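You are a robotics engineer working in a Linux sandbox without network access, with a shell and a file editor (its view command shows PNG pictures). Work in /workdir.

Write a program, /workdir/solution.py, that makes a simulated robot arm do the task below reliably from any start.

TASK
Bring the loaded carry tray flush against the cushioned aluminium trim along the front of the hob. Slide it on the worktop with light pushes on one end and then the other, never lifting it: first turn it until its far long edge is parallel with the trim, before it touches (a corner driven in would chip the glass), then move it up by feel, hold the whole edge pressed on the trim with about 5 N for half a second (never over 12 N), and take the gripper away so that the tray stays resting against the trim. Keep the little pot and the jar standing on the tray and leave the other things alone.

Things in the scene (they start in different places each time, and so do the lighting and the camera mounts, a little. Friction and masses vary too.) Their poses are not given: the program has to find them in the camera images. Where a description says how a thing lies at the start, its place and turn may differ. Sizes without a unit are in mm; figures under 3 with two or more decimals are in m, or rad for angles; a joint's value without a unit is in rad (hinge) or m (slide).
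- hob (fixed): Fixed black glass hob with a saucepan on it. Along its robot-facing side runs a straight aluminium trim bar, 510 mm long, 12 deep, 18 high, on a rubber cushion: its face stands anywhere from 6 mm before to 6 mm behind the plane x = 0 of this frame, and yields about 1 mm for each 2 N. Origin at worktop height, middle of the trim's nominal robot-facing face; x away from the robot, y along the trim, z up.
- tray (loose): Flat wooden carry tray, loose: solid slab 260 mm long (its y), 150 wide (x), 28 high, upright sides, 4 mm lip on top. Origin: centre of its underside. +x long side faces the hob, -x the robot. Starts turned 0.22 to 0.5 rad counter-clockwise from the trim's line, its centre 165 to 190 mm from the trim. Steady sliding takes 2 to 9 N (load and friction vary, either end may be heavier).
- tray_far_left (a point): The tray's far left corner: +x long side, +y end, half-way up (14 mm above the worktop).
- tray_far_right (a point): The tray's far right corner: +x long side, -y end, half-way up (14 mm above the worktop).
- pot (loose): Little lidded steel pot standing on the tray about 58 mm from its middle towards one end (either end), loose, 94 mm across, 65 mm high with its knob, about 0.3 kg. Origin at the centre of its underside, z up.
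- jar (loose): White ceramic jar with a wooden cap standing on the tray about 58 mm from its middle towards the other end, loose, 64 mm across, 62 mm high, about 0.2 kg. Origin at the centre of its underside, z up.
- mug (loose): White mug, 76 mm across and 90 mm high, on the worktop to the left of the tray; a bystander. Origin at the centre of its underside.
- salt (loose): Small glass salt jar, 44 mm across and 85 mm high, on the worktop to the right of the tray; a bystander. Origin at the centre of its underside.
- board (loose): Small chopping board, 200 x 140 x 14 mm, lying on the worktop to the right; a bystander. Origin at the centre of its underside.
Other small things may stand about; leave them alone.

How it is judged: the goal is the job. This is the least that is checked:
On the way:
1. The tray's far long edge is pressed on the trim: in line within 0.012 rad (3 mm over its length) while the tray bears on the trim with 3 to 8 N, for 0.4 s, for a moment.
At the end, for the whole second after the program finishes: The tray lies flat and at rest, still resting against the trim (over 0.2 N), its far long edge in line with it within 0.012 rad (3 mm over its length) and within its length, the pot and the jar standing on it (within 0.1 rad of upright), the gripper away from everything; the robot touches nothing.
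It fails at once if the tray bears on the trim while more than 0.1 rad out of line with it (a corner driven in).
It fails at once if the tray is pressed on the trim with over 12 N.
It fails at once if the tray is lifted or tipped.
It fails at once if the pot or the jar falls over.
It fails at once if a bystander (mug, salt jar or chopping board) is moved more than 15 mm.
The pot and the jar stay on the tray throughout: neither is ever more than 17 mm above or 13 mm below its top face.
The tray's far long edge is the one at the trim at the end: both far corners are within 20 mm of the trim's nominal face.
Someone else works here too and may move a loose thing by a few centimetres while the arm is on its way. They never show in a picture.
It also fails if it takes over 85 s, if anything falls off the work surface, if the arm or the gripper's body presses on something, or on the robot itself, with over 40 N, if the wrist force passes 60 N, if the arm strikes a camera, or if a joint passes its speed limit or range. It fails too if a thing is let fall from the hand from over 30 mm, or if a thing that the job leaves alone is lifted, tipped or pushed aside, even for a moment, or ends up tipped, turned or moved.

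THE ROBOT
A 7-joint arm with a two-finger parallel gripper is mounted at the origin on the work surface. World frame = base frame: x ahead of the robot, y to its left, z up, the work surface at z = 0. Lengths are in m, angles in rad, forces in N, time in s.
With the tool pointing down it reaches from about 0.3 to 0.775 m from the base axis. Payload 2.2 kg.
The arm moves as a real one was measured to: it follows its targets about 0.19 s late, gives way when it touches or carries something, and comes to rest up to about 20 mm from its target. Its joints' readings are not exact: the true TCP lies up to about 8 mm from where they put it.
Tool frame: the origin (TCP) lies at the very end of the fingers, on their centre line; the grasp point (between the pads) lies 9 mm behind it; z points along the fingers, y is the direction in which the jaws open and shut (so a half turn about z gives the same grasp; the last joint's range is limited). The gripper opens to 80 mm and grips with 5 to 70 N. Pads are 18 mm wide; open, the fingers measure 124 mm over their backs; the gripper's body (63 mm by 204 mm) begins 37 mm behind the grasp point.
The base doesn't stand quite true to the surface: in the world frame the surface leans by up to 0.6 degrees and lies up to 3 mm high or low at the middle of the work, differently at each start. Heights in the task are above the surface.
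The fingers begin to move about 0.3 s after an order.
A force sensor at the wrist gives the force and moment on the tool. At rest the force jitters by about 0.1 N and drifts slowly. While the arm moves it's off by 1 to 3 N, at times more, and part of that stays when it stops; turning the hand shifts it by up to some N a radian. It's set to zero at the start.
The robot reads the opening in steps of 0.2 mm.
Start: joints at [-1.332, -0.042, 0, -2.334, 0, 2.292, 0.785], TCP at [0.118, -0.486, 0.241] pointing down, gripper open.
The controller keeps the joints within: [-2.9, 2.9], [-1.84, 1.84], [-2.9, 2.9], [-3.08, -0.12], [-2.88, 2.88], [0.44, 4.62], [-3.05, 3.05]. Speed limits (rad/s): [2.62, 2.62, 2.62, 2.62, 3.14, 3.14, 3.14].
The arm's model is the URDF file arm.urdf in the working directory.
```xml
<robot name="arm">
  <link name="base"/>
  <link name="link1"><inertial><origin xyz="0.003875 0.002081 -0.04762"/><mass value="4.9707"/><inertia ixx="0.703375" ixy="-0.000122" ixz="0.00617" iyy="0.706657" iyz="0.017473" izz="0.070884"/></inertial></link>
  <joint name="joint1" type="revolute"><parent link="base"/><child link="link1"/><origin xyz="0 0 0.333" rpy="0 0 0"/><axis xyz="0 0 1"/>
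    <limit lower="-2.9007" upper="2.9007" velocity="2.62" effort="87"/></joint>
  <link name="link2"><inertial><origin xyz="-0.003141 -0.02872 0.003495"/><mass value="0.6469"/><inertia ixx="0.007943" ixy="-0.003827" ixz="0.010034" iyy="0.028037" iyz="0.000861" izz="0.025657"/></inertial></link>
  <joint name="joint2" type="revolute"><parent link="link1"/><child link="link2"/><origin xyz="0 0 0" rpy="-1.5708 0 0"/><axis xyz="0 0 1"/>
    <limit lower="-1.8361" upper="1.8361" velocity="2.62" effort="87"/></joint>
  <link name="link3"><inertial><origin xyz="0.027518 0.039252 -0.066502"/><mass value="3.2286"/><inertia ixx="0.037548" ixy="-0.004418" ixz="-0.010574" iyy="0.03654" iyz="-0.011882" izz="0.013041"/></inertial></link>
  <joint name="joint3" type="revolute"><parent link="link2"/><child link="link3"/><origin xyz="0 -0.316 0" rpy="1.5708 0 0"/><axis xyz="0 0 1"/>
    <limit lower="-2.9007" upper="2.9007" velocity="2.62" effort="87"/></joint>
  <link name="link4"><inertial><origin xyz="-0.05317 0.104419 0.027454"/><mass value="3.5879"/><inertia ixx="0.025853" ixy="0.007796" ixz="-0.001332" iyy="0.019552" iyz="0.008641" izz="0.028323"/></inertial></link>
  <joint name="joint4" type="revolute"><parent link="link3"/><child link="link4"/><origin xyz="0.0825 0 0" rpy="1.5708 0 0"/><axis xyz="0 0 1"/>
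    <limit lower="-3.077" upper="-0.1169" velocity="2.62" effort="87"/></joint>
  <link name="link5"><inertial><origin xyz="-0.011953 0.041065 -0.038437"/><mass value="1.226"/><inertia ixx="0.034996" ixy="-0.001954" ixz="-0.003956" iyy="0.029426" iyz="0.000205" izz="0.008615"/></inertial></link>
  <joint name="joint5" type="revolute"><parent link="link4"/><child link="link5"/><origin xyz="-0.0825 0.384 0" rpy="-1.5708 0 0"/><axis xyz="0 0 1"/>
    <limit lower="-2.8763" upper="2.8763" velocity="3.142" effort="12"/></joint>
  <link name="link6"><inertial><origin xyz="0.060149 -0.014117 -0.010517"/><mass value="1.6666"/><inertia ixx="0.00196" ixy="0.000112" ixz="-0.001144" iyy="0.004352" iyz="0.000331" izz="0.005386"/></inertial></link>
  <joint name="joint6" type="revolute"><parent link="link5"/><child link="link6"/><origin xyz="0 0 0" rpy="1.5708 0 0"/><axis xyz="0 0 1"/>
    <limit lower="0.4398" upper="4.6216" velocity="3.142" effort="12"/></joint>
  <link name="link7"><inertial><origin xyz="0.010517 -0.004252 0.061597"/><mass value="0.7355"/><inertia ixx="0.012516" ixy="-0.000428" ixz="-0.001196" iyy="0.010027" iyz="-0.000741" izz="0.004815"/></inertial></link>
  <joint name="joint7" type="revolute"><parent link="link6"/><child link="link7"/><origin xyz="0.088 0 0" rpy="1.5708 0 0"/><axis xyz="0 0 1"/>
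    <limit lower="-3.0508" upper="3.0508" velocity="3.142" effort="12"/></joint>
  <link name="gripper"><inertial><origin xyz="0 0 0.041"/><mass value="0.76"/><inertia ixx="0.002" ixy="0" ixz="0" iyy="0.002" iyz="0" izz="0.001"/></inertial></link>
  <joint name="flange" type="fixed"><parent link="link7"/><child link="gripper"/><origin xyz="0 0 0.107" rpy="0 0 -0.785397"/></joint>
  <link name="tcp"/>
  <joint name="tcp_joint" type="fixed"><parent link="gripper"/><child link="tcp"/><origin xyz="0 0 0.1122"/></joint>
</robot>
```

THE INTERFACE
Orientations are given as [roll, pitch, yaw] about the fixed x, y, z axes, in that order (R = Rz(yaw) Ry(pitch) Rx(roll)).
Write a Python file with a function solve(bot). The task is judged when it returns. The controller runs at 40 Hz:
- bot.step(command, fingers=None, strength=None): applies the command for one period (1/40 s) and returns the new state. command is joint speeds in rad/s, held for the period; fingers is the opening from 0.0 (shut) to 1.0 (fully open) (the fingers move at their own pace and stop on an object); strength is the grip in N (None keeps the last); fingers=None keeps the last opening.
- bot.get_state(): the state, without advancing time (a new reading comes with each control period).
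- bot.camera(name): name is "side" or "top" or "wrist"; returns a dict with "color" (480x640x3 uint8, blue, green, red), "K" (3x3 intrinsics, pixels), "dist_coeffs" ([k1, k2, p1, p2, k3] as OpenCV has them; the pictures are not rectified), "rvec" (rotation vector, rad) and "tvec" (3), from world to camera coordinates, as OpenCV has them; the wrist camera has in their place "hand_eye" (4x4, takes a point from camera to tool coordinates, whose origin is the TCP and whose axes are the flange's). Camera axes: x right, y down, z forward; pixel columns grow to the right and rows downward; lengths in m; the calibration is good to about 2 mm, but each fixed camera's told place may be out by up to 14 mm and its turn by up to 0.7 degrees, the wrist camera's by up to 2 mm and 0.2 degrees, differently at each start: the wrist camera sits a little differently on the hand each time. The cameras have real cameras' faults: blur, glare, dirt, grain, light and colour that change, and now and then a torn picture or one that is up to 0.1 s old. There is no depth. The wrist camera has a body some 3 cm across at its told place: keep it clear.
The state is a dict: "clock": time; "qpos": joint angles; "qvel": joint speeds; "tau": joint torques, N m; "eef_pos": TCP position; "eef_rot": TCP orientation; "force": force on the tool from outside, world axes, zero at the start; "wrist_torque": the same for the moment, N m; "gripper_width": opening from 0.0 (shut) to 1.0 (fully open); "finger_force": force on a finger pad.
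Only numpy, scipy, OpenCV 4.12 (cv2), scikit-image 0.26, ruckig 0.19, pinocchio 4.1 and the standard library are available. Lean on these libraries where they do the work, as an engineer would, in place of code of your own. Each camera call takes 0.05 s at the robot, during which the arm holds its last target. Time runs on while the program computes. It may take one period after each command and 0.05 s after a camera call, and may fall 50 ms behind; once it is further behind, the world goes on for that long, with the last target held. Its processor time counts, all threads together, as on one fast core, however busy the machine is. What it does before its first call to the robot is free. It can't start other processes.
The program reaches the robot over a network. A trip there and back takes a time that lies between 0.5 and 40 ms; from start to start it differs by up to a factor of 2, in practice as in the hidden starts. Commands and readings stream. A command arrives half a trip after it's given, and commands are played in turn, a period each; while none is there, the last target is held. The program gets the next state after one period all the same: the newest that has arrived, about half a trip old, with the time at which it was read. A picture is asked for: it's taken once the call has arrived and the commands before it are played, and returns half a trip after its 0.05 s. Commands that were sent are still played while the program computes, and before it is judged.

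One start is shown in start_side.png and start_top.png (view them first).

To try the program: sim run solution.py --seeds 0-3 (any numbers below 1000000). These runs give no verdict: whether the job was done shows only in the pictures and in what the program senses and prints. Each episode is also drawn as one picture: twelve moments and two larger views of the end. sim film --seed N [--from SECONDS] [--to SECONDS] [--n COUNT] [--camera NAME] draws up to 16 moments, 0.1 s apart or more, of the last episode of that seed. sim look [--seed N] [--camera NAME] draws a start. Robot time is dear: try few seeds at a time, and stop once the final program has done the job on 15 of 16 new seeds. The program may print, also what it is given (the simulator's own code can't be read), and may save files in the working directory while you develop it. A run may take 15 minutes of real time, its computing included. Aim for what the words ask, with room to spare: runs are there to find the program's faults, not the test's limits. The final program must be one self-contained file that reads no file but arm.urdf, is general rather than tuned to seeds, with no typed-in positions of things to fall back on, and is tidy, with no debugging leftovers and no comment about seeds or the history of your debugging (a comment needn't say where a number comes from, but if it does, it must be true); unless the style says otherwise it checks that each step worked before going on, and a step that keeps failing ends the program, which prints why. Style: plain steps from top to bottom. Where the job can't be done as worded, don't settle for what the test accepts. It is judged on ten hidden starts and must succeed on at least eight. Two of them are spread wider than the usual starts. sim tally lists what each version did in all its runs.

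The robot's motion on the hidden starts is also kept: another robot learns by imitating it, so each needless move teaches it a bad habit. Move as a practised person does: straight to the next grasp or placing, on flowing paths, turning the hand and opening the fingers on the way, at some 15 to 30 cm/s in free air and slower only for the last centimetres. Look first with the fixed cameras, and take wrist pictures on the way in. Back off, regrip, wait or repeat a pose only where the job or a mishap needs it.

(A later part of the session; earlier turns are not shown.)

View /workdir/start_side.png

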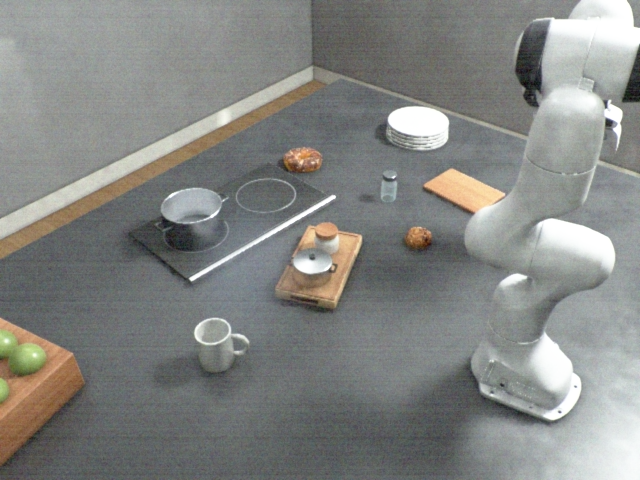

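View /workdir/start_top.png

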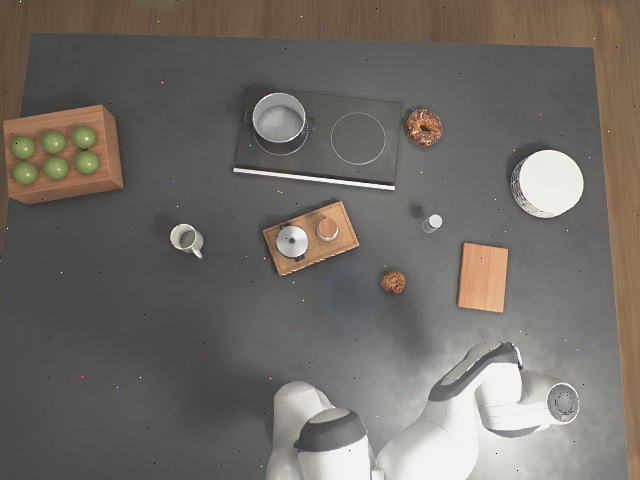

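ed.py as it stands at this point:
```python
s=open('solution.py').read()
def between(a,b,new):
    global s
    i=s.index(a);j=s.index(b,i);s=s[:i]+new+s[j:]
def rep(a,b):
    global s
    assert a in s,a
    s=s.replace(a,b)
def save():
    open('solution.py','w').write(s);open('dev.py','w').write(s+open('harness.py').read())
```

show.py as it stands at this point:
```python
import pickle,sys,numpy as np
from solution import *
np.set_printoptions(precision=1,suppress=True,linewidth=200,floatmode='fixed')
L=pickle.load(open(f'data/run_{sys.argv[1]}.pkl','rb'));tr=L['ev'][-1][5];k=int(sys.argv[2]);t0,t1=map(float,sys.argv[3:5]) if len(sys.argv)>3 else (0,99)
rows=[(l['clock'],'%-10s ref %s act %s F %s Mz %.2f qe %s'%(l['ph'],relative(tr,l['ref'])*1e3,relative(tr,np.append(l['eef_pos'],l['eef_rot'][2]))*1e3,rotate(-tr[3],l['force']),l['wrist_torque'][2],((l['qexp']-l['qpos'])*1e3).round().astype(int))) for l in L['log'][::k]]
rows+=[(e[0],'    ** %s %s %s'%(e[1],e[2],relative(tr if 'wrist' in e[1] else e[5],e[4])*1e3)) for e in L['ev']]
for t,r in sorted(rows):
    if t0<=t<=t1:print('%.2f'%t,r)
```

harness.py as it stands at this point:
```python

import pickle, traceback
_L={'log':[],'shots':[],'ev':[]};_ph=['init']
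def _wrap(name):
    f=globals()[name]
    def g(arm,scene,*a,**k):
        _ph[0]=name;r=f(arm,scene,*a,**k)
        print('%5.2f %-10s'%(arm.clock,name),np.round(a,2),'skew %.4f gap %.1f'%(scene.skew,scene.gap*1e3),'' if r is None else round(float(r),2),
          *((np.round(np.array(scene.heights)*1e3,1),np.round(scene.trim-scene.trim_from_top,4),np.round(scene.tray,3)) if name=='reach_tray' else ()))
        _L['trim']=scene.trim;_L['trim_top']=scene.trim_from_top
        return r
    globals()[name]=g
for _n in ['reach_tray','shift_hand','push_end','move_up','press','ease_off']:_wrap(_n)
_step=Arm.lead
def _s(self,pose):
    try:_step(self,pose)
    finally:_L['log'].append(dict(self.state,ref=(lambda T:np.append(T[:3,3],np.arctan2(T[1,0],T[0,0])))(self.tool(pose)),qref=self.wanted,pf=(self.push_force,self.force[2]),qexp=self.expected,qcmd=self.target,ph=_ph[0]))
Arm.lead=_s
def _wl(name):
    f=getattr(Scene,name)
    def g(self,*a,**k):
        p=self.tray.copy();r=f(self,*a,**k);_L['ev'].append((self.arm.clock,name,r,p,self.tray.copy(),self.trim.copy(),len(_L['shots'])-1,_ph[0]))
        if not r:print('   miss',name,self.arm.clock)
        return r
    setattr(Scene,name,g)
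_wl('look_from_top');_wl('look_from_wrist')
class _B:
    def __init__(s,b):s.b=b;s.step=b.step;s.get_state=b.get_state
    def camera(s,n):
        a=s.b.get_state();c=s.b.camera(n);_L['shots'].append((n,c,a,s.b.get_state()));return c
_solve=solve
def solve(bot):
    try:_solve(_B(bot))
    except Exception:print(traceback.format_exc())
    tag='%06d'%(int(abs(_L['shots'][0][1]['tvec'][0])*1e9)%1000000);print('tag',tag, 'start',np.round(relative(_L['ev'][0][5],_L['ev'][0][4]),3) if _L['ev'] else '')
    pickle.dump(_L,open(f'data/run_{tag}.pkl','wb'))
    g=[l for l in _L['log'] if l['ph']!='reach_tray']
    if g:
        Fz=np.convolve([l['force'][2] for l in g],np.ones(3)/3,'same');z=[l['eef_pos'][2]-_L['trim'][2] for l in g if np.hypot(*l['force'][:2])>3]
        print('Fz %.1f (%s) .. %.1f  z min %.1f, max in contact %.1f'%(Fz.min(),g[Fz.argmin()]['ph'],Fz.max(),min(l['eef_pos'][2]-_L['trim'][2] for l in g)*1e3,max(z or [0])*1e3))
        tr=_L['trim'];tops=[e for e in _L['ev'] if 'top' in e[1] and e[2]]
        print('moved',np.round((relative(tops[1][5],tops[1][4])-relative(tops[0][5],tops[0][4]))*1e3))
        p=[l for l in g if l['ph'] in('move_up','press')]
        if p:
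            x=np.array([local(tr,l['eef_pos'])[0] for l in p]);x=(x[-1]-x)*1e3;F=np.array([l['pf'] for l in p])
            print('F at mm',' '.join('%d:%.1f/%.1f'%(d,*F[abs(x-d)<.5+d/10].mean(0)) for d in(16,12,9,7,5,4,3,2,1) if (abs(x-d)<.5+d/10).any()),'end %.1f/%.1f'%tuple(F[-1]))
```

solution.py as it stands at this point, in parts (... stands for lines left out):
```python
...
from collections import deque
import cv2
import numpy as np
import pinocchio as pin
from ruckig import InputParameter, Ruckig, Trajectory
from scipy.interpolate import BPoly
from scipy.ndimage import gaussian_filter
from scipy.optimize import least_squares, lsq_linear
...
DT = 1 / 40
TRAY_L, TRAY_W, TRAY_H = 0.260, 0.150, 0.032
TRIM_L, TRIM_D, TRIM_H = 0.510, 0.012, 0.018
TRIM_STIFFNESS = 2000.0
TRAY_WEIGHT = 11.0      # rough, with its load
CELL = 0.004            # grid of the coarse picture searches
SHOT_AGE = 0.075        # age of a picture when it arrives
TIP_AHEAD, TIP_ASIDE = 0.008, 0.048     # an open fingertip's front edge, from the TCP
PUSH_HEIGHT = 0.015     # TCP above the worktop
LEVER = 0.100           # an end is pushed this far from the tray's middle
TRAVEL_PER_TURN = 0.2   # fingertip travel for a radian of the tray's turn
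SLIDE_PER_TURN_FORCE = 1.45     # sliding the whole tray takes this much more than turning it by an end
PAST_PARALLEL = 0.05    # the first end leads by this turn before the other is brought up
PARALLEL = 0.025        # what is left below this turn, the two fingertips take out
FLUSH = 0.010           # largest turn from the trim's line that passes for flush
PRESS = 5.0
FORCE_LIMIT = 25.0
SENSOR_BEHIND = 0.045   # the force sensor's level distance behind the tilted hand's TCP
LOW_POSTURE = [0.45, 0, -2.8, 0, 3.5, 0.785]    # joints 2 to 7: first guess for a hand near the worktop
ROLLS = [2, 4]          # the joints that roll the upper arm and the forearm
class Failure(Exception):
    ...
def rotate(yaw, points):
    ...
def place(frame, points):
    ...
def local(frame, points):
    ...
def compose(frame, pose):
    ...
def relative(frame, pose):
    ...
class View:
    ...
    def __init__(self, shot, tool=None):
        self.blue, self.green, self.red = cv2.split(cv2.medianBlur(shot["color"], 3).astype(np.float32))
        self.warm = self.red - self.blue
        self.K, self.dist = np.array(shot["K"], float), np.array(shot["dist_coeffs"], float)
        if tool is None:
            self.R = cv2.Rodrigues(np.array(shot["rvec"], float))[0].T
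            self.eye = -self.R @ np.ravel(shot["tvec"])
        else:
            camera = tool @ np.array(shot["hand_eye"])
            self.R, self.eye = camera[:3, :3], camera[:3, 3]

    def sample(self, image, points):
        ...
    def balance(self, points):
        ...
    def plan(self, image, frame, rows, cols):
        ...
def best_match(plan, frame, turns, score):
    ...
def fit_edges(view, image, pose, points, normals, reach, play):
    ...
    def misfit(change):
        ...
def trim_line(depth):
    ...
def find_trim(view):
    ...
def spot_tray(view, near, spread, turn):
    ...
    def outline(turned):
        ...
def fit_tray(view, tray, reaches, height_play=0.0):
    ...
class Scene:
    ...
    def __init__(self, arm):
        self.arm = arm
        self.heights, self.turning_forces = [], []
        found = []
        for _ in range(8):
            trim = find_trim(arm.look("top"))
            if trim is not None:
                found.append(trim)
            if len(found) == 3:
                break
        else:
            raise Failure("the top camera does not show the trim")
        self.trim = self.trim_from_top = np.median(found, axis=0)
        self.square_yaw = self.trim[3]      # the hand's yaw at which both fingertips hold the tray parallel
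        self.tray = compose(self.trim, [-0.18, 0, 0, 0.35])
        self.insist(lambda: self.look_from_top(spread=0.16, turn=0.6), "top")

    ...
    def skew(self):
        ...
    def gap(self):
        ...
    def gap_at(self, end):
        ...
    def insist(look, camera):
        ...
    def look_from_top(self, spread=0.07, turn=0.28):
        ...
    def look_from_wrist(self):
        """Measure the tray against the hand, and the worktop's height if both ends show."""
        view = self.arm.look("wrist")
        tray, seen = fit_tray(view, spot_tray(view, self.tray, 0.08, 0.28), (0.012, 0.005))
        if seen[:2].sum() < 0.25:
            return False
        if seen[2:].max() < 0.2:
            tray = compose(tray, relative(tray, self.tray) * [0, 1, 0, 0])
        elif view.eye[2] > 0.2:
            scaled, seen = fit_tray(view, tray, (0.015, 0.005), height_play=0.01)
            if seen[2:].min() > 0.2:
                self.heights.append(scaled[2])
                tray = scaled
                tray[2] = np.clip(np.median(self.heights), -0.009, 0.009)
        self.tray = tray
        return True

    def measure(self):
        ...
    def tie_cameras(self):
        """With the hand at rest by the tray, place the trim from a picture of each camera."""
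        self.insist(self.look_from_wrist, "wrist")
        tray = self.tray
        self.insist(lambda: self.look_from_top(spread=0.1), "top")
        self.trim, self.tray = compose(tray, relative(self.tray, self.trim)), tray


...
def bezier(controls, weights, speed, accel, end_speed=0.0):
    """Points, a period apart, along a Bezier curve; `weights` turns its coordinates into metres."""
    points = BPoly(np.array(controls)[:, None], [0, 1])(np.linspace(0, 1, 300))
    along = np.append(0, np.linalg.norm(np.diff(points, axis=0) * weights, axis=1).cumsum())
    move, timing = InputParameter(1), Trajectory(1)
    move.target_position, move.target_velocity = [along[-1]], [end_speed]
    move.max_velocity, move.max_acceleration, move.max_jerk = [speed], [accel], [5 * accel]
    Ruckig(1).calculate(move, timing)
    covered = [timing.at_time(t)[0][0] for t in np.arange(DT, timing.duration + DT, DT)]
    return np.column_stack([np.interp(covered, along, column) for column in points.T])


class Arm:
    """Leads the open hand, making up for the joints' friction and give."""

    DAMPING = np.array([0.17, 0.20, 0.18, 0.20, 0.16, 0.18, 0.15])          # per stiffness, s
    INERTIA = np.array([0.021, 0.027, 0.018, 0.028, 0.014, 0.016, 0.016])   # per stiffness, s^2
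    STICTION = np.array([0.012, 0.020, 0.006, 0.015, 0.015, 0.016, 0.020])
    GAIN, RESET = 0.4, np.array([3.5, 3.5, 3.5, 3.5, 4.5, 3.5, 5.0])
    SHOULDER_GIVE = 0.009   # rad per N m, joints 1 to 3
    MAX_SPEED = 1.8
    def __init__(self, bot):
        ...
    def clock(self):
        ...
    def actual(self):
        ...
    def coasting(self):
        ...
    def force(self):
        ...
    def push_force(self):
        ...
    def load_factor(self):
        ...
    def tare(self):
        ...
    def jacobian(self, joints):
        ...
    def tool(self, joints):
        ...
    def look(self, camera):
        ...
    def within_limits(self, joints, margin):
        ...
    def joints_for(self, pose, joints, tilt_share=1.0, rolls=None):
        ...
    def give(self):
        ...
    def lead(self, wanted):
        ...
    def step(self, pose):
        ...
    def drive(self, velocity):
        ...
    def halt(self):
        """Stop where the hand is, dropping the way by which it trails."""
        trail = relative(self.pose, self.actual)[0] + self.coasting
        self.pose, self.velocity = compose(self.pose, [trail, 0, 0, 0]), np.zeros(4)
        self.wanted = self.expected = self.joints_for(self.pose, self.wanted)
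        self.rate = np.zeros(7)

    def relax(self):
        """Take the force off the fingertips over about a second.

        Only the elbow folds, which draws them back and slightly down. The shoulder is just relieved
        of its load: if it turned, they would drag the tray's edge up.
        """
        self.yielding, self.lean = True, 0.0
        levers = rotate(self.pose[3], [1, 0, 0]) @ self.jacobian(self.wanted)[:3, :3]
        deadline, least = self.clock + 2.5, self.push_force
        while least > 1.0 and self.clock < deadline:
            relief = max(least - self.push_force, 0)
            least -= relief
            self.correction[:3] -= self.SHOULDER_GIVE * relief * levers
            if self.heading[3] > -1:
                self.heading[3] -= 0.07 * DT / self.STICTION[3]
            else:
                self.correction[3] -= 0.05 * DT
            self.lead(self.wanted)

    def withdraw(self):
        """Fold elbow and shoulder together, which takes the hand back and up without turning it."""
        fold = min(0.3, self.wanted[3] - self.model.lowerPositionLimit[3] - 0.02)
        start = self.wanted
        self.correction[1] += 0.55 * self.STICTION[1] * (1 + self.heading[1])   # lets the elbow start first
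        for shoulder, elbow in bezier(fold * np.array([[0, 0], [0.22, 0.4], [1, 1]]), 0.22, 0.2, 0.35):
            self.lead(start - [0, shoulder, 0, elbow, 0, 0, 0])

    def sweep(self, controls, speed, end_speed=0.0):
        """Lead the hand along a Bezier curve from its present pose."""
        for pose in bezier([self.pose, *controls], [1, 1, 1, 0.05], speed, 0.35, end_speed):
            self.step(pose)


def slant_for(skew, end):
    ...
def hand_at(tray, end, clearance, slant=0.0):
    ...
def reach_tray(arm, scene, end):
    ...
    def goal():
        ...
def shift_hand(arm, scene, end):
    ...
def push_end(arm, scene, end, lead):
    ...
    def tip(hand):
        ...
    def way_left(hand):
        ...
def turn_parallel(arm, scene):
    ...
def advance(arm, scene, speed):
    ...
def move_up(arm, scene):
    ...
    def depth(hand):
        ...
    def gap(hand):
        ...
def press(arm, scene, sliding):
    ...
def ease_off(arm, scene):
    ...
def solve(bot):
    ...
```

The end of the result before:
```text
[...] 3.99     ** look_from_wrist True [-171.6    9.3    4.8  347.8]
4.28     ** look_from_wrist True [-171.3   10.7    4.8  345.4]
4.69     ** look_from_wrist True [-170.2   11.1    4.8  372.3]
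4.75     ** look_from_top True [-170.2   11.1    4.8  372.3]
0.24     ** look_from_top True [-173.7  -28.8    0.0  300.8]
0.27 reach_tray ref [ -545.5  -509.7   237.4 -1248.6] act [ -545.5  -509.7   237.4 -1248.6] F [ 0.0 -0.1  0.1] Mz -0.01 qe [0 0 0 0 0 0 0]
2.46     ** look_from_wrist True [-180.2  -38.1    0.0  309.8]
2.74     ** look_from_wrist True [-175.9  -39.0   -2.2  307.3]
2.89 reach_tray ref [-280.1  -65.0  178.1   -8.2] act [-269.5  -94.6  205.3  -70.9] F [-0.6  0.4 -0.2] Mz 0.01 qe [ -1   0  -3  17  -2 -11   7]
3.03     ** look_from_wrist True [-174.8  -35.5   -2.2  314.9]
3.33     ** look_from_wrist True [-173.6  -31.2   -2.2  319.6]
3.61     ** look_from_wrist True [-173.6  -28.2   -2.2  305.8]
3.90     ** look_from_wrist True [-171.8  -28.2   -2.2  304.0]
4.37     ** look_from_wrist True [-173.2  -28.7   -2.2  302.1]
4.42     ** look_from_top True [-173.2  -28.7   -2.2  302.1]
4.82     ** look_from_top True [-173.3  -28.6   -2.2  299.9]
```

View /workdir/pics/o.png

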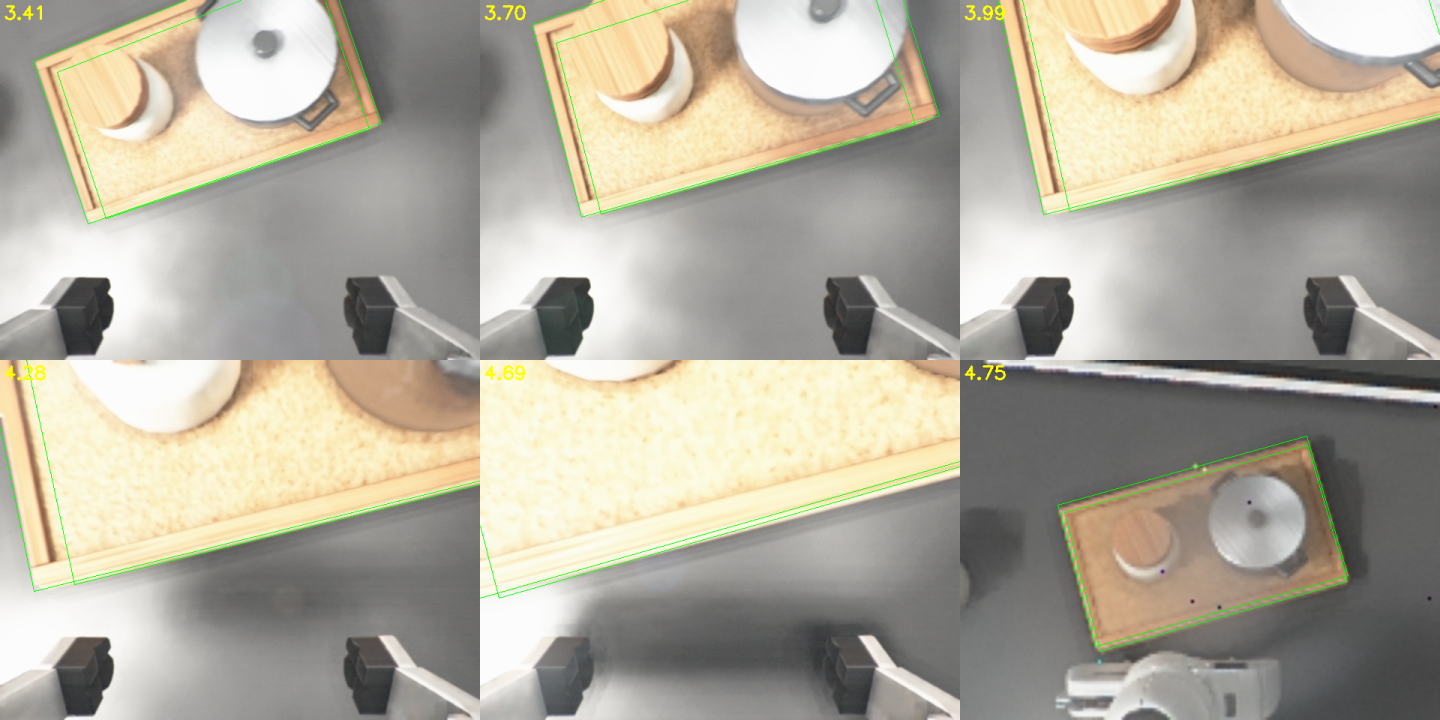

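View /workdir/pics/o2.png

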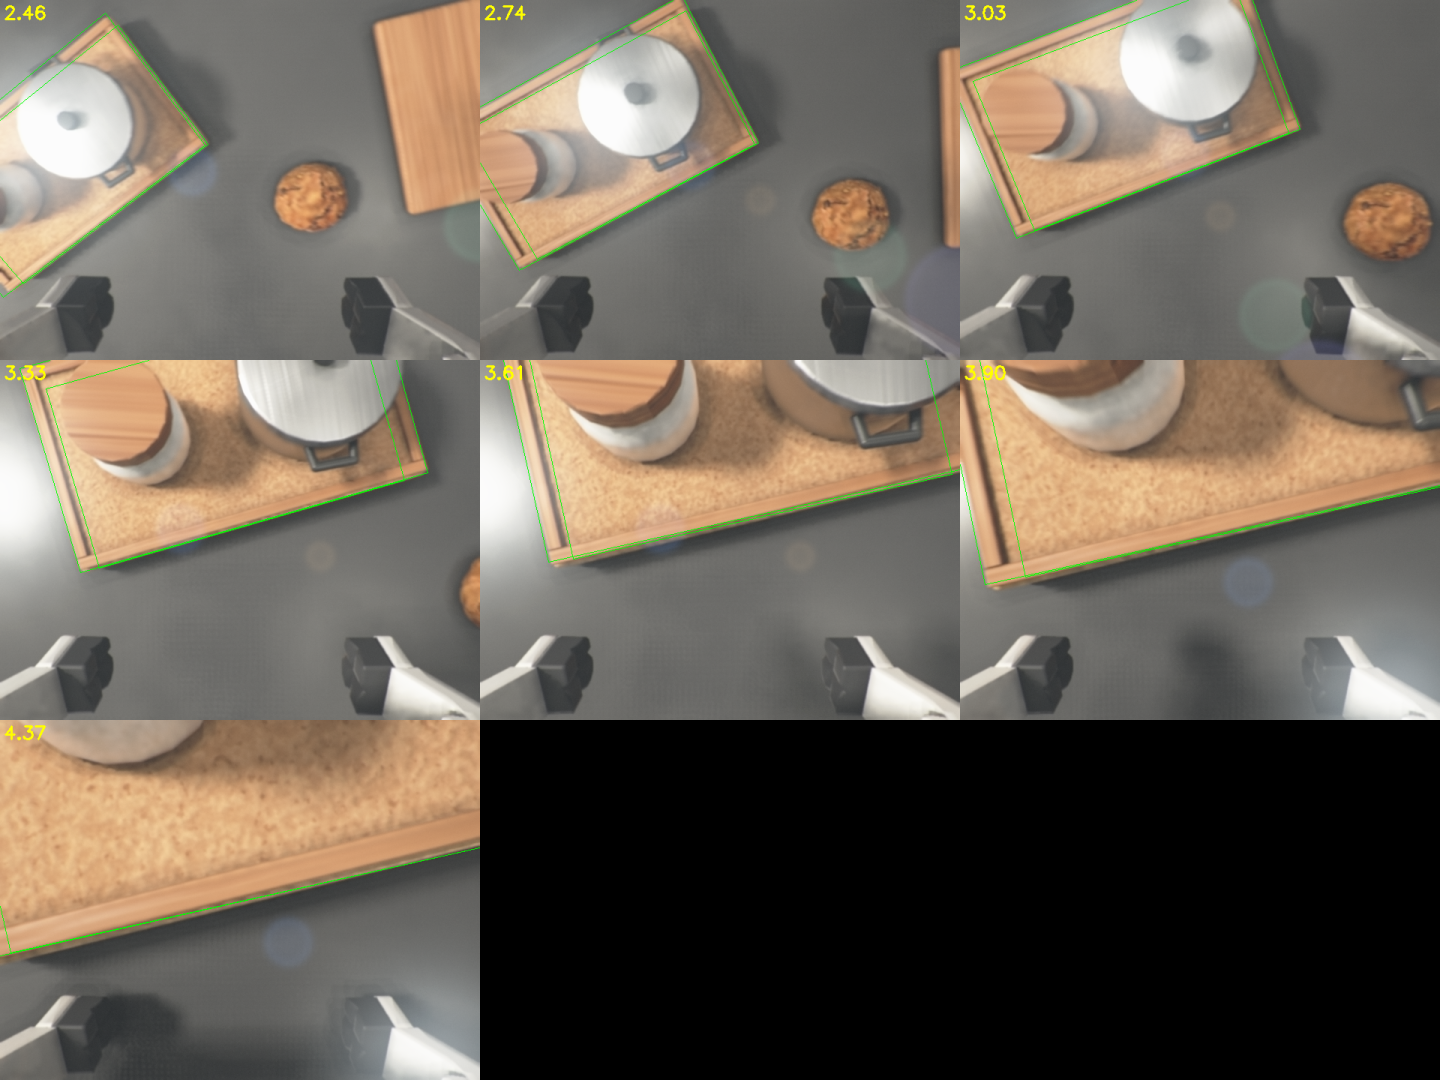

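```bash
cd /workdir; cat > e9.py <<'E'
from ed import *
rep("self.warm = self.red - self.blue\n","self.warm = self.red - 0.9 * self.blue\n")
rep("    SHOULDER_GIVE = 0.009   # rad per N m, joints 1 to 3\n","")
between("    def relax(","    def sweep(",'''    def relax(self):
        """Take the force off the fingertips over about a second, until they come free.

        Only the elbow folds, which draws them back and slightly down. If the shoulder turned too,
        they would drag the tray's edge up.
        """
        self.yielding, self.lean = True, 0.0
        deadline, start = self.clock + 2.5, self.actual
        while self.clock < deadline and relative(start, self.actual)[0] > (-0.004 if self.push_force > 1 else -0.002):
            if self.heading[3] > -1:
                self.heading[3] -= 0.07 * DT / self.STICTION[3]
            else:
                self.correction[3] -= 0.05 * DT
            self.lead(self.wanted)

    def withdraw(self):
        """Fold elbow and shoulder together, which takes the hand back and up without turning it."""
        start, self.guarded = self.wanted, False
        fold = min(0.3, start[3] - self.model.lowerPositionLimit[3] - 0.02)
        for shoulder, elbow in bezier(fold * np.array([[0, 0], [0.26, 0.4], [1, 1]]), 0.22, 0.2, 0.35):
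            self.lead(start - [0, shoulder, 0, elbow, 0, 0, 0])

''')
rep("self.heights, self.turning_forces = [], []","self.sightings, self.heights, self.turning_forces = [], [], []")
rep("        self.tray = tray\n        return True","        self.tray = tray\n        self.sightings.append(tray)\n        return True")
rep("        tray = self.tray\n","""        tray = np.median(self.sightings[-3:], axis=0)
        if np.any(abs(tray - self.tray) > [0.01, 0.012, 0.02, 0.04]):     # it has just been moved
            tray = self.tray
""")
save()
E
python3 - <<'E'
h=open('/workdir/harness.py').read()
h=h.replace("_L['trim']=scene.trim;","_A[:]=[arm,scene];_L['trim']=scene.trim;").replace("_ph=['init']","_ph=['init'];_A=[];import os;CHECK=True")
h+='''        if CHECK:
            arm,scene=_A;arm.yielding=False;T=arm.tool(arm.wanted);arm.pose=np.append(T[:3,3],np.arctan2(T[1,0],T[0,0]))
            goal=compose(scene.tray,[.03,0,.16,0]);arm.sweep([compose(arm.pose,[0,0,.1,0]),goal],.2)
            for _ in range(20):arm.step(arm.pose)
            v=arm.look('wrist');_L['final']=(_L['shots'][-1],arm.tool(arm.state['qpos']).copy(),scene.tray,scene.trim)
            pickle.dump(_L,open(f'data/run_{tag}.pkl','wb'))
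'''
open('/workdir/harness.py','w').write(h)
E
cat > fin.py <<'E'
import pickle,sys
from solution import *
o=[]
for tag in sys.argv[1:]:
    L=pickle.load(open(f'data/run_{tag}.pkl','rb'));sh,T,tray,trim=L['final'];v=View(sh[1],T)
    X,Y=np.meshgrid(np.arange(.105,.055,-.00025),np.arange(.17,-.17,-.00025),indexing='ij')
    P=place(tray,np.stack([X,Y,0*X+.025],-1));im=np.nan_to_num(np.dstack([v.sample(c,P) for c in(v.blue,v.green,v.red)])).astype('uint8')
    t,s=fit_tray(v,tray,(.012,.005,.003),.005);b=compose(t,[.075,0,0,0]);E=trim_line(TRIM_D)
    for r in(.006,.003):b,se=fit_edges(v,v.green,b,E,np.tile([1.,0,0],(160,1)),r,[.02,0,0,.1])
    txt='%s top %.4f wrist %.4f gap %.1f'%(tag,tray[3]-trim[3],t[3]-b[3],-local(b,t[:3])[0]*1e3-75);print(txt,s.round(1),se.mean())
    cv2.putText(im,txt,(5,190),0,.6,(0,255,0),2);o.append(im)
cv2.imwrite('pics/f.png',np.vstack(o))
E
python3 e9.py; sim run dev.py --seeds 14 | tee o.txt; python3 show.py 391922 4 15.7 18|cut -c1-140
```

```text
seed 14: ran (22.28 s, 0.08 s of it while the program computed)
  peaks (forces smoothed over 0.04 s; joint_speed as a share of its limit): {'wrist_N': 15.54, 'joint_speed': 0.33}
  printed:
     4.56 reach_tray [1.] skew 0.3477 gap 107.8  [-2.7 -0.8  2.2] [ 0.0093 -0.0087  0.      0.0026] [ 0.534  0.056 -0.001  0.435]
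     7.20 push_end   [1.   0.05] skew -0.0481 gap 70.4 
     8.59 shift_hand [-1.] skew -0.0680 gap 68.6 
     9.72 push_end   [-1.  0.] skew 0.0067 gap 62.6 
    10.84 shift_hand [0] skew 0.0117 gap 62.0 
    13.65 move_up    [] skew -0.0021 gap 10.3 7.56
    15.70 press      [7.56] skew -0.0036 gap -1.3 5.23
    17.14 ease_off   [] skew -0.0032 gap -1.4 1.0
    Done: pressed with 5.2 N; the tray rests 0.003 rad from the trim's line.
    tag 391922 start [-0.178  0.024  0.     0.348]
    Fz -2.8 (push_end) .. 6.2  z min 8.8, max in contact 16.5
    moved [ 0. -0. -1.  0.]
    F at mm 16:7.4/1.5 12:8.3/1.3 9:8.6/1.3 7:8.4/1.4 5:8.4/1.3 4:8.8/1.8 3:9.3/1.8 2:11.5/2.6 1:13.6/3.1 end 14.8/2.9
seed 14 drawn, picture: /workdir/pics/film_42_14.png
1 run
15.70     ** look_from_top True [-73.7  25.9  -0.8  -3.6]
15.78 ease_off   ref [-150.1   24.4   14.2   14.1] act [-155.9   24.7   14.9   12.1] F [-14.5  -0.4   2.5] Mz -0.14 qe [-4 13  3 15  1 11 -4
15.88 ease_off   ref [-150.1   24.4   14.2   14.1] act [-155.9   24.8   14.8   12.1] F [-13.7  -0.1   3.0] Mz -0.13 qe [-4 13  3 15  1 11 -4
15.97 ease_off   ref [-150.1   24.4   14.2   14.1] act [-156.0   24.7   14.8   12.1] F [-12.5  -0.0   3.2] Mz -0.11 qe [-4 13  2 15  1 12 -4
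16.07 ease_off   ref [-150.1   24.4   14.2   14.1] act [-156.1   24.7   14.8   12.1] F [-10.7   0.0   2.7] Mz -0.05 qe [-4 13  3 15  1 13 -4
16.18 ease_off   ref [-150.1   24.4   14.2   14.1] act [-156.2   24.7   14.7   12.0] F [-9.5 -0.1  3.1] Mz -0.04 qe [-4 13  3 15  0 13 -4]
16.27 ease_off   ref [-150.1   24.4   14.2   14.1] act [-156.3   24.7   14.6   12.0] F [-8.8 -0.1  3.2] Mz -0.04 qe [-4 13  3 15  1 14 -4]
16.38 ease_off   ref [-150.1   24.4   14.2   14.1] act [-156.3   24.7   14.6   12.0] F [-7.6 -0.2  2.8] Mz -0.04 qe [-4 13  3 15  1 15 -4]
16.48 ease_off   ref [-150.1   24.4   14.2   14.1] act [-156.5   24.7   14.6   12.1] F [-6.8 -0.1  2.9] Mz -0.02 qe [-4 14  3 15  1 16 -4]
16.57 ease_off   ref [-150.1   24.4   14.2   14.1] act [-156.6   24.7   14.5   12.1] F [-6.2 -0.1  3.2] Mz -0.03 qe [-4 14  3 15  1 16 -4]
16.68 ease_off   ref [-150.1   24.4   14.2   14.1] act [-156.6   24.7   14.5   12.1] F [-4.9 -0.1  2.9] Mz -0.04 qe [-4 14  3 15  1 17 -4]
16.77 ease_off   ref [-150.1   24.4   14.2   14.1] act [-156.8   24.7   14.5   12.1] F [-3.9 -0.1  2.9] Mz -0.03 qe [-4 14  3 15  1 19 -4]
16.88 ease_off   ref [-150.1   24.4   14.2   14.1] act [-157.0   24.7   14.4   12.0] F [-2.3 -0.2  2.0] Mz -0.02 qe [-4 14  3 15  0 19 -4]
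16.98 ease_off   ref [-150.1   24.4   14.2   14.1] act [-157.3   24.7   14.1   12.1] F [-0.2  0.0  0.5] Mz -0.02 qe [-4 14  3 16  1 20 -4]
17.07 ease_off   ref [-150.1   24.4   14.2   14.1] act [-158.1   24.7   13.5   12.1] F [0.5 0.1 0.2] Mz -0.01 qe [-4 14  2 17  1 22 -4]
17.14     ** look_from_top True [-73.6  25.9  -0.8  -3.2]
17.24 ease_off   ref [-150.4   24.4   14.3   14.1] act [-161.2   24.6   11.7   12.0] F [ 0.0  0.3 -0.2] Mz -0.02 qe [-4 14  2 22  1 22 -4]
17.34 ease_off   ref [-152.9   24.3   14.8   14.1] act [-161.8   24.5   11.4   11.9] F [ 0.2  0.4 -0.1] Mz -0.02 qe [-4 14  3 23  1 22 -4]
17.44 ease_off   ref [-158.9   24.2   16.4   14.0] act [-160.9   24.6   13.0   12.0] F [-0.2  0.6 -0.8] Mz -0.00 qe [-4 15  3 21  1 22 -4]
17.54 ease_off   ref [-167.8   24.1   20.3   13.8] act [-157.5   24.7   19.1   12.1] F [ 0.4  0.0 -0.6] Mz -0.01 qe [-4 21  2 13  1 22 -4]
17.64 ease_off   ref [-178.7   24.0   27.3   13.6] act [-158.7   24.7   25.2   11.9] F [ 0.8 -0.3 -0.2] Mz -0.01 qe [-4 27  3 10  1 22 -4]
17.74 ease_off   ref [-190.1   23.8   37.3   13.4] act [-166.0   24.5   29.6   11.5] F [ 0.5  0.8 -0.5] Mz 0.00 qe [-4 30  3 12  0 22 -4]
17.84 ease_off   ref [-200.7   23.7   48.5   13.2] act [-177.4   24.3   34.0   11.4] F [-0.3 -0.1 -0.8] Mz 0.01 qe [-4 28  3 14  1 22 -4]
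17.94 ease_off   ref [-209.8   23.6   59.4   13.0] act [-189.2   24.2   41.2   11.2] F [ 0.0  0.1 -0.4] Mz -0.01 qe [-4 26  3 14  1 22 -4]
```

```bash
cd /workdir; python3 - <<'E'
h=open('/workdir/harness.py').read()
h=h.replace("        if CHECK:","""        w=[l for l in g if l['clock']>_L['ev'][-1][0]];W=np.array([local(tr,l['eef_pos']) for l in w])*1e3;x0=local(tr,p[-1]['eef_pos'])[0]*1e3
        print('withdraw: maxF',np.abs([l['pf'] for l in w[:22]]).max(0).round(1),'zmin %.1f xmax %.1f'%(W[:,2].min(),W[6:,0].max()-x0))
        if CHECK:""")
open('/workdir/harness.py','w').write(h)
from ed import *
rep("[0.26, 0.4]","[0.22, 0.4]");save()
E
sim run dev.py --seeds 3,15-19 | tee o.txt | grep -v drawn; python3 fin.py 391922 $(grep -o 'tag [0-9]*' o.txt | cut -c5-)
```

View /workdir/pics/f.png

```text
seed 3: ran (21.74 s, 0.13 s of it while the program computed)
  peaks (forces smoothed over 0.04 s; joint_speed as a share of its limit): {'wrist_N': 12.86, 'joint_speed': 0.33}
  printed:
     4.41 reach_tray [1.] skew 0.4293 gap 106.3  [-3.1 -0.6] [0.0032 0.0178 0.     0.0273] [ 0.522  0.023 -0.002  0.47 ]
     7.57 push_end   [1.   0.05] skew -0.0476 gap 59.5 
     8.93 shift_hand [-1.] skew -0.0585 gap 58.2 
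     9.84 push_end   [-1.  0.] skew -0.0083 gap 54.1 
    10.96 shift_hand [0] skew -0.0025 gap 53.8 
    13.48 move_up    [] skew 0.0078 gap 12.9 5.34
    15.33 press      [5.34] skew 0.0061 gap -0.5 5.32
    16.55 ease_off   [] skew 0.0064 gap -0.4 1.0
    Done: pressed with 5.3 N; the tray rests 0.006 rad from the trim's line.
    tag 369734 start [-0.175 -0.004  0.     0.429]
    Fz -3.0 (shift_hand) .. 5.1  z min 7.8, max in contact 15.6
    moved [ 0.  0. -2.  0.]
    F at mm 16:5.9/0.6 12:5.7/0.6 9:5.1/0.4 7:6.3/1.7 5:5.6/0.1 4:5.2/0.1 3:6.5/1.5 2:7.6/1.5 1:9.9/2.3 end 12.1/2.8
    withdraw: maxF [1.6 1.1] zmin 9.6 xmax -1.6
seed 15: ran (21.88 s, 0.23 s of it while the program computed)
  peaks (forces smoothed over 0.04 s; joint_speed as a share of its limit): {'wrist_N': 11.23, 'joint_speed': 0.47}
  printed:
     4.56 reach_tray [1.] skew 0.3463 gap 116.5  [-0.2 -1.9  0.3] [0.0085 0.0032 0.     0.027 ] [ 0.502  0.014 -0.     0.283]
     7.28 push_end   [1.   0.05] skew -0.0373 gap 78.1 
     8.66 shift_hand [-1.] skew -0.0511 gap 77.2 
     9.58 push_end   [-1.  0.] skew -0.0074 gap 73.1 
    10.69 shift_hand [0] skew -0.0046 gap 72.7 
    13.67 move_up    [] skew -0.0011 gap 12.6 4.15
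    15.59 press      [4.15] skew -0.0012 gap -1.2 5.15
    16.71 ease_off   [] skew -0.0014 gap -0.9 1.0
    Done: pressed with 5.1 N; the tray rests 0.001 rad from the trim's line.
    tag 298533 start [-0.187  0.018  0.     0.346]
    Fz -2.2 (move_up) .. 4.3  z min 8.3, max in contact 15.6
    moved [ 0. -0. -0.  0.]
    F at mm 16:3.9/-0.2 12:3.9/-0.2 9:4.2/-0.2 7:4.3/-0.4 5:4.4/-0.1 4:4.5/-0.2 3:5.2/0.3 2:6.5/1.0 1:8.4/2.1 end 10.3/2.4
    withdraw: maxF [1.4 0.9] zmin 9.8 xmax -2.2
seed 16: ran (21.78 s, 0.06 s of it while the program computed)
  peaks (forces smoothed over 0.04 s; joint_speed as a share of its limit): {'wrist_N': 12.46, 'joint_speed': 0.72}
  printed:
     4.50 reach_tray [1.] skew 0.2357 gap 118.5  [2.6 4. ] [0.0145 0.0231 0.     0.0259] [0.443 0.083 0.003 0.228]
     6.81 push_end   [1.   0.05] skew -0.0439 gap 92.7 
     8.19 shift_hand [-1.] skew -0.0569 gap 91.4 
     9.09 push_end   [-1.  0.] skew -0.0079 gap 87.4 
    10.20 shift_hand [0] skew -0.0061 gap 87.1 
    13.47 move_up    [] skew -0.0192 gap 6.8 5.4
    15.40 press      [5.4] skew -0.0026 gap -0.6 4.76
    16.63 ease_off   [] skew -0.0019 gap -0.4 1.0
    Done: pressed with 4.8 N; the tray rests 0.002 rad from the trim's line.
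    tag 537831 start [-0.19   0.033  0.     0.231]
    Fz -3.3 (move_up) .. 7.3  z min 10.6, max in contact 20.1
    moved [-1. -0.  3.  5.]
    F at mm 16:6.5/1.6 12:6.5/1.8 9:6.1/2.0 7:5.6/2.0 5:6.3/2.0 4:7.0/2.1 3:7.2/1.7 2:9.1/3.1 1:11.1/4.1 end 11.5/2.5
    withdraw: maxF [1.5 0.8] zmin 16.7 xmax -1.8
seed 17: ran (21.23 s, 0.07 s of it while the program computed)
  peaks (forces smoothed over 0.04 s; joint_speed as a share of its limit): {'wrist_N': 11.3, 'joint_speed': 0.71}
  printed:
     4.07 reach_tray [1.] skew 0.4284 gap 108.3  [3.6] [ 0.0221 -0.0092  0.      0.0264] [ 0.453 -0.095  0.004  0.424]
     7.02 push_end   [1.   0.05] skew -0.0387 gap 61.3 
     8.41 shift_hand [-1.] skew -0.0566 gap 59.7 
     9.33 push_end   [-1.  0.] skew 0.0016 gap 52.5 
    10.44 shift_hand [0] skew 0.0132 gap 53.4 
    13.17 move_up    [] skew -0.0021 gap 9.8 5.23
    14.88 press      [5.23] skew -0.0020 gap -0.4 4.81
    16.07 ease_off   [] skew 0.0027 gap -0.4 1.0
    Done: pressed with 4.8 N; the tray rests 0.003 rad from the trim's line.
    tag 687263 start [-0.176 -0.008  0.     0.428]
    Fz -1.7 (push_end) .. 5.0  z min 11.4, max in contact 19.7
    moved [-0.  0.  4.  0.]
    F at mm 16:4.9/0.3 12:5.4/0.0 9:5.3/0.1 7:5.2/-0.1 5:5.3/0.1 4:5.2/-0.2 3:6.6/0.9 2:7.8/1.6 1:10.0/2.5 end 10.8/1.8
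    withdraw: maxF [1.4 0.6] zmin 14.1 xmax -2.7
seed 18: ran (22.07 s, 0.14 s of it while the program computed)
  peaks (forces smoothed over 0.04 s; joint_speed as a share of its limit): {'wrist_N': 12.79, 'joint_speed': 0.7}
  printed:
     4.62 reach_tray [1.] skew 0.3554 gap 112.3  [-3.3  2.3  4.3  4.2] [0.0028 0.0055 0.     0.0292] [0.477 0.119 0.003 0.297]
     7.43 push_end   [1.   0.05] skew -0.0471 gap 74.1 
     8.80 shift_hand [-1.] skew -0.0827 gap 70.1 
     9.88 push_end   [-1.  0.] skew -0.0068 gap 66.6 
    10.99 shift_hand [0] skew -0.0051 gap 66.1 
    13.96 move_up    [] skew -0.0281 gap 8.2 6.13
    15.62 press      [6.13] skew 0.0054 gap 1.2 4.62
    16.87 ease_off   [] skew 0.0023 gap 1.1 1.0
    Done: pressed with 4.6 N; the tray rests 0.002 rad from the trim's line.
    tag 157349 start [-0.182  0.011  0.     0.355]
    Fz -3.0 (shift_hand) .. 7.3  z min 12.4, max in contact 20.0
    moved [-1. -1.  3.  1.]
    F at mm 16:6.5/1.2 12:7.1/1.5 9:6.6/1.1 7:7.8/3.1 5:5.6/-0.4 4:9.1/4.1 3:9.6/4.6 2:10.5/1.5 1:10.6/0.2 end 10.7/-0.1
    withdraw: maxF [1.5 1.7] zmin 12.4 xmax -1.8
seed 19: ran (21.97 s, 0.07 s of it while the program computed)
  peaks (forces smoothed over 0.04 s; joint_speed as a share of its limit): {'wrist_N': 10.69, 'joint_speed': 0.71}
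  printed:
     4.41 reach_tray [1.] skew 0.3190 gap 96.9  [-3.1  0.3 -1.5  1.2] [-0.0046 -0.0098  0.      0.0075] [ 0.467 -0.001 -0.001  0.245]
     7.17 push_end   [1.   0.05] skew -0.0595 gap 63.1 
     8.56 shift_hand [-1.] skew -0.0705 gap 62.3 
     9.61 push_end   [-1.  0.] skew 0.0003 gap 56.1 
    10.72 shift_hand [0] skew 0.0032 gap 55.7 
    13.53 move_up    [] skew -0.0141 gap 11.3 4.46
    15.62 press      [4.46] skew -0.0017 gap -0.7 4.76
    16.81 ease_off   [] skew -0.0016 gap -0.7 1.0
    Done: pressed with 4.8 N; the tray rests 0.002 rad from the trim's line.
    tag 107001 start [-0.17   0.027  0.     0.307]
    Fz -2.2 (push_end) .. 5.0  z min 8.1, max in contact 15.3
    moved [ 2.  0. -1. 12.]
    F at mm 16:5.9/1.5 12:5.2/0.9 9:5.2/1.7 7:4.8/1.1 5:7.1/3.2 4:8.2/3.8 3:8.1/3.2 2:7.8/2.4 1:8.9/2.5 end 9.8/1.7
    withdraw: maxF [1.5 0.7] zmin 12.1 xmax -2.3
6 run
391922 top -0.0032 wrist -0.0043 gap -0.5 [0.  1.  0.5 0.5] 0.78125
369734 top 0.0064 wrist -0.0030 gap 0.4 [0.  1.  0.5 0.5] 0.7875
298533 top -0.0014 wrist -0.0041 gap -0.9 [0.  0.9 0.  0.4] 0.75625
537831 top -0.0019 wrist 0.0010 gap -0.1 [0.  0.9 0.5 0.6] 0.7875
687263 top 0.0027 wrist 0.0001 gap 0.1 [0.  0.9 0.5 0.5] 0.80625
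157349 top 0.0023 wrist 0.0008 gap -0.4 [0.  0.8 0.  0.3] 0.7375
107001 top -0.0016 wrist -0.0012 gap 0.5 [0.  1.  0.5 0.6] 0.7875
```

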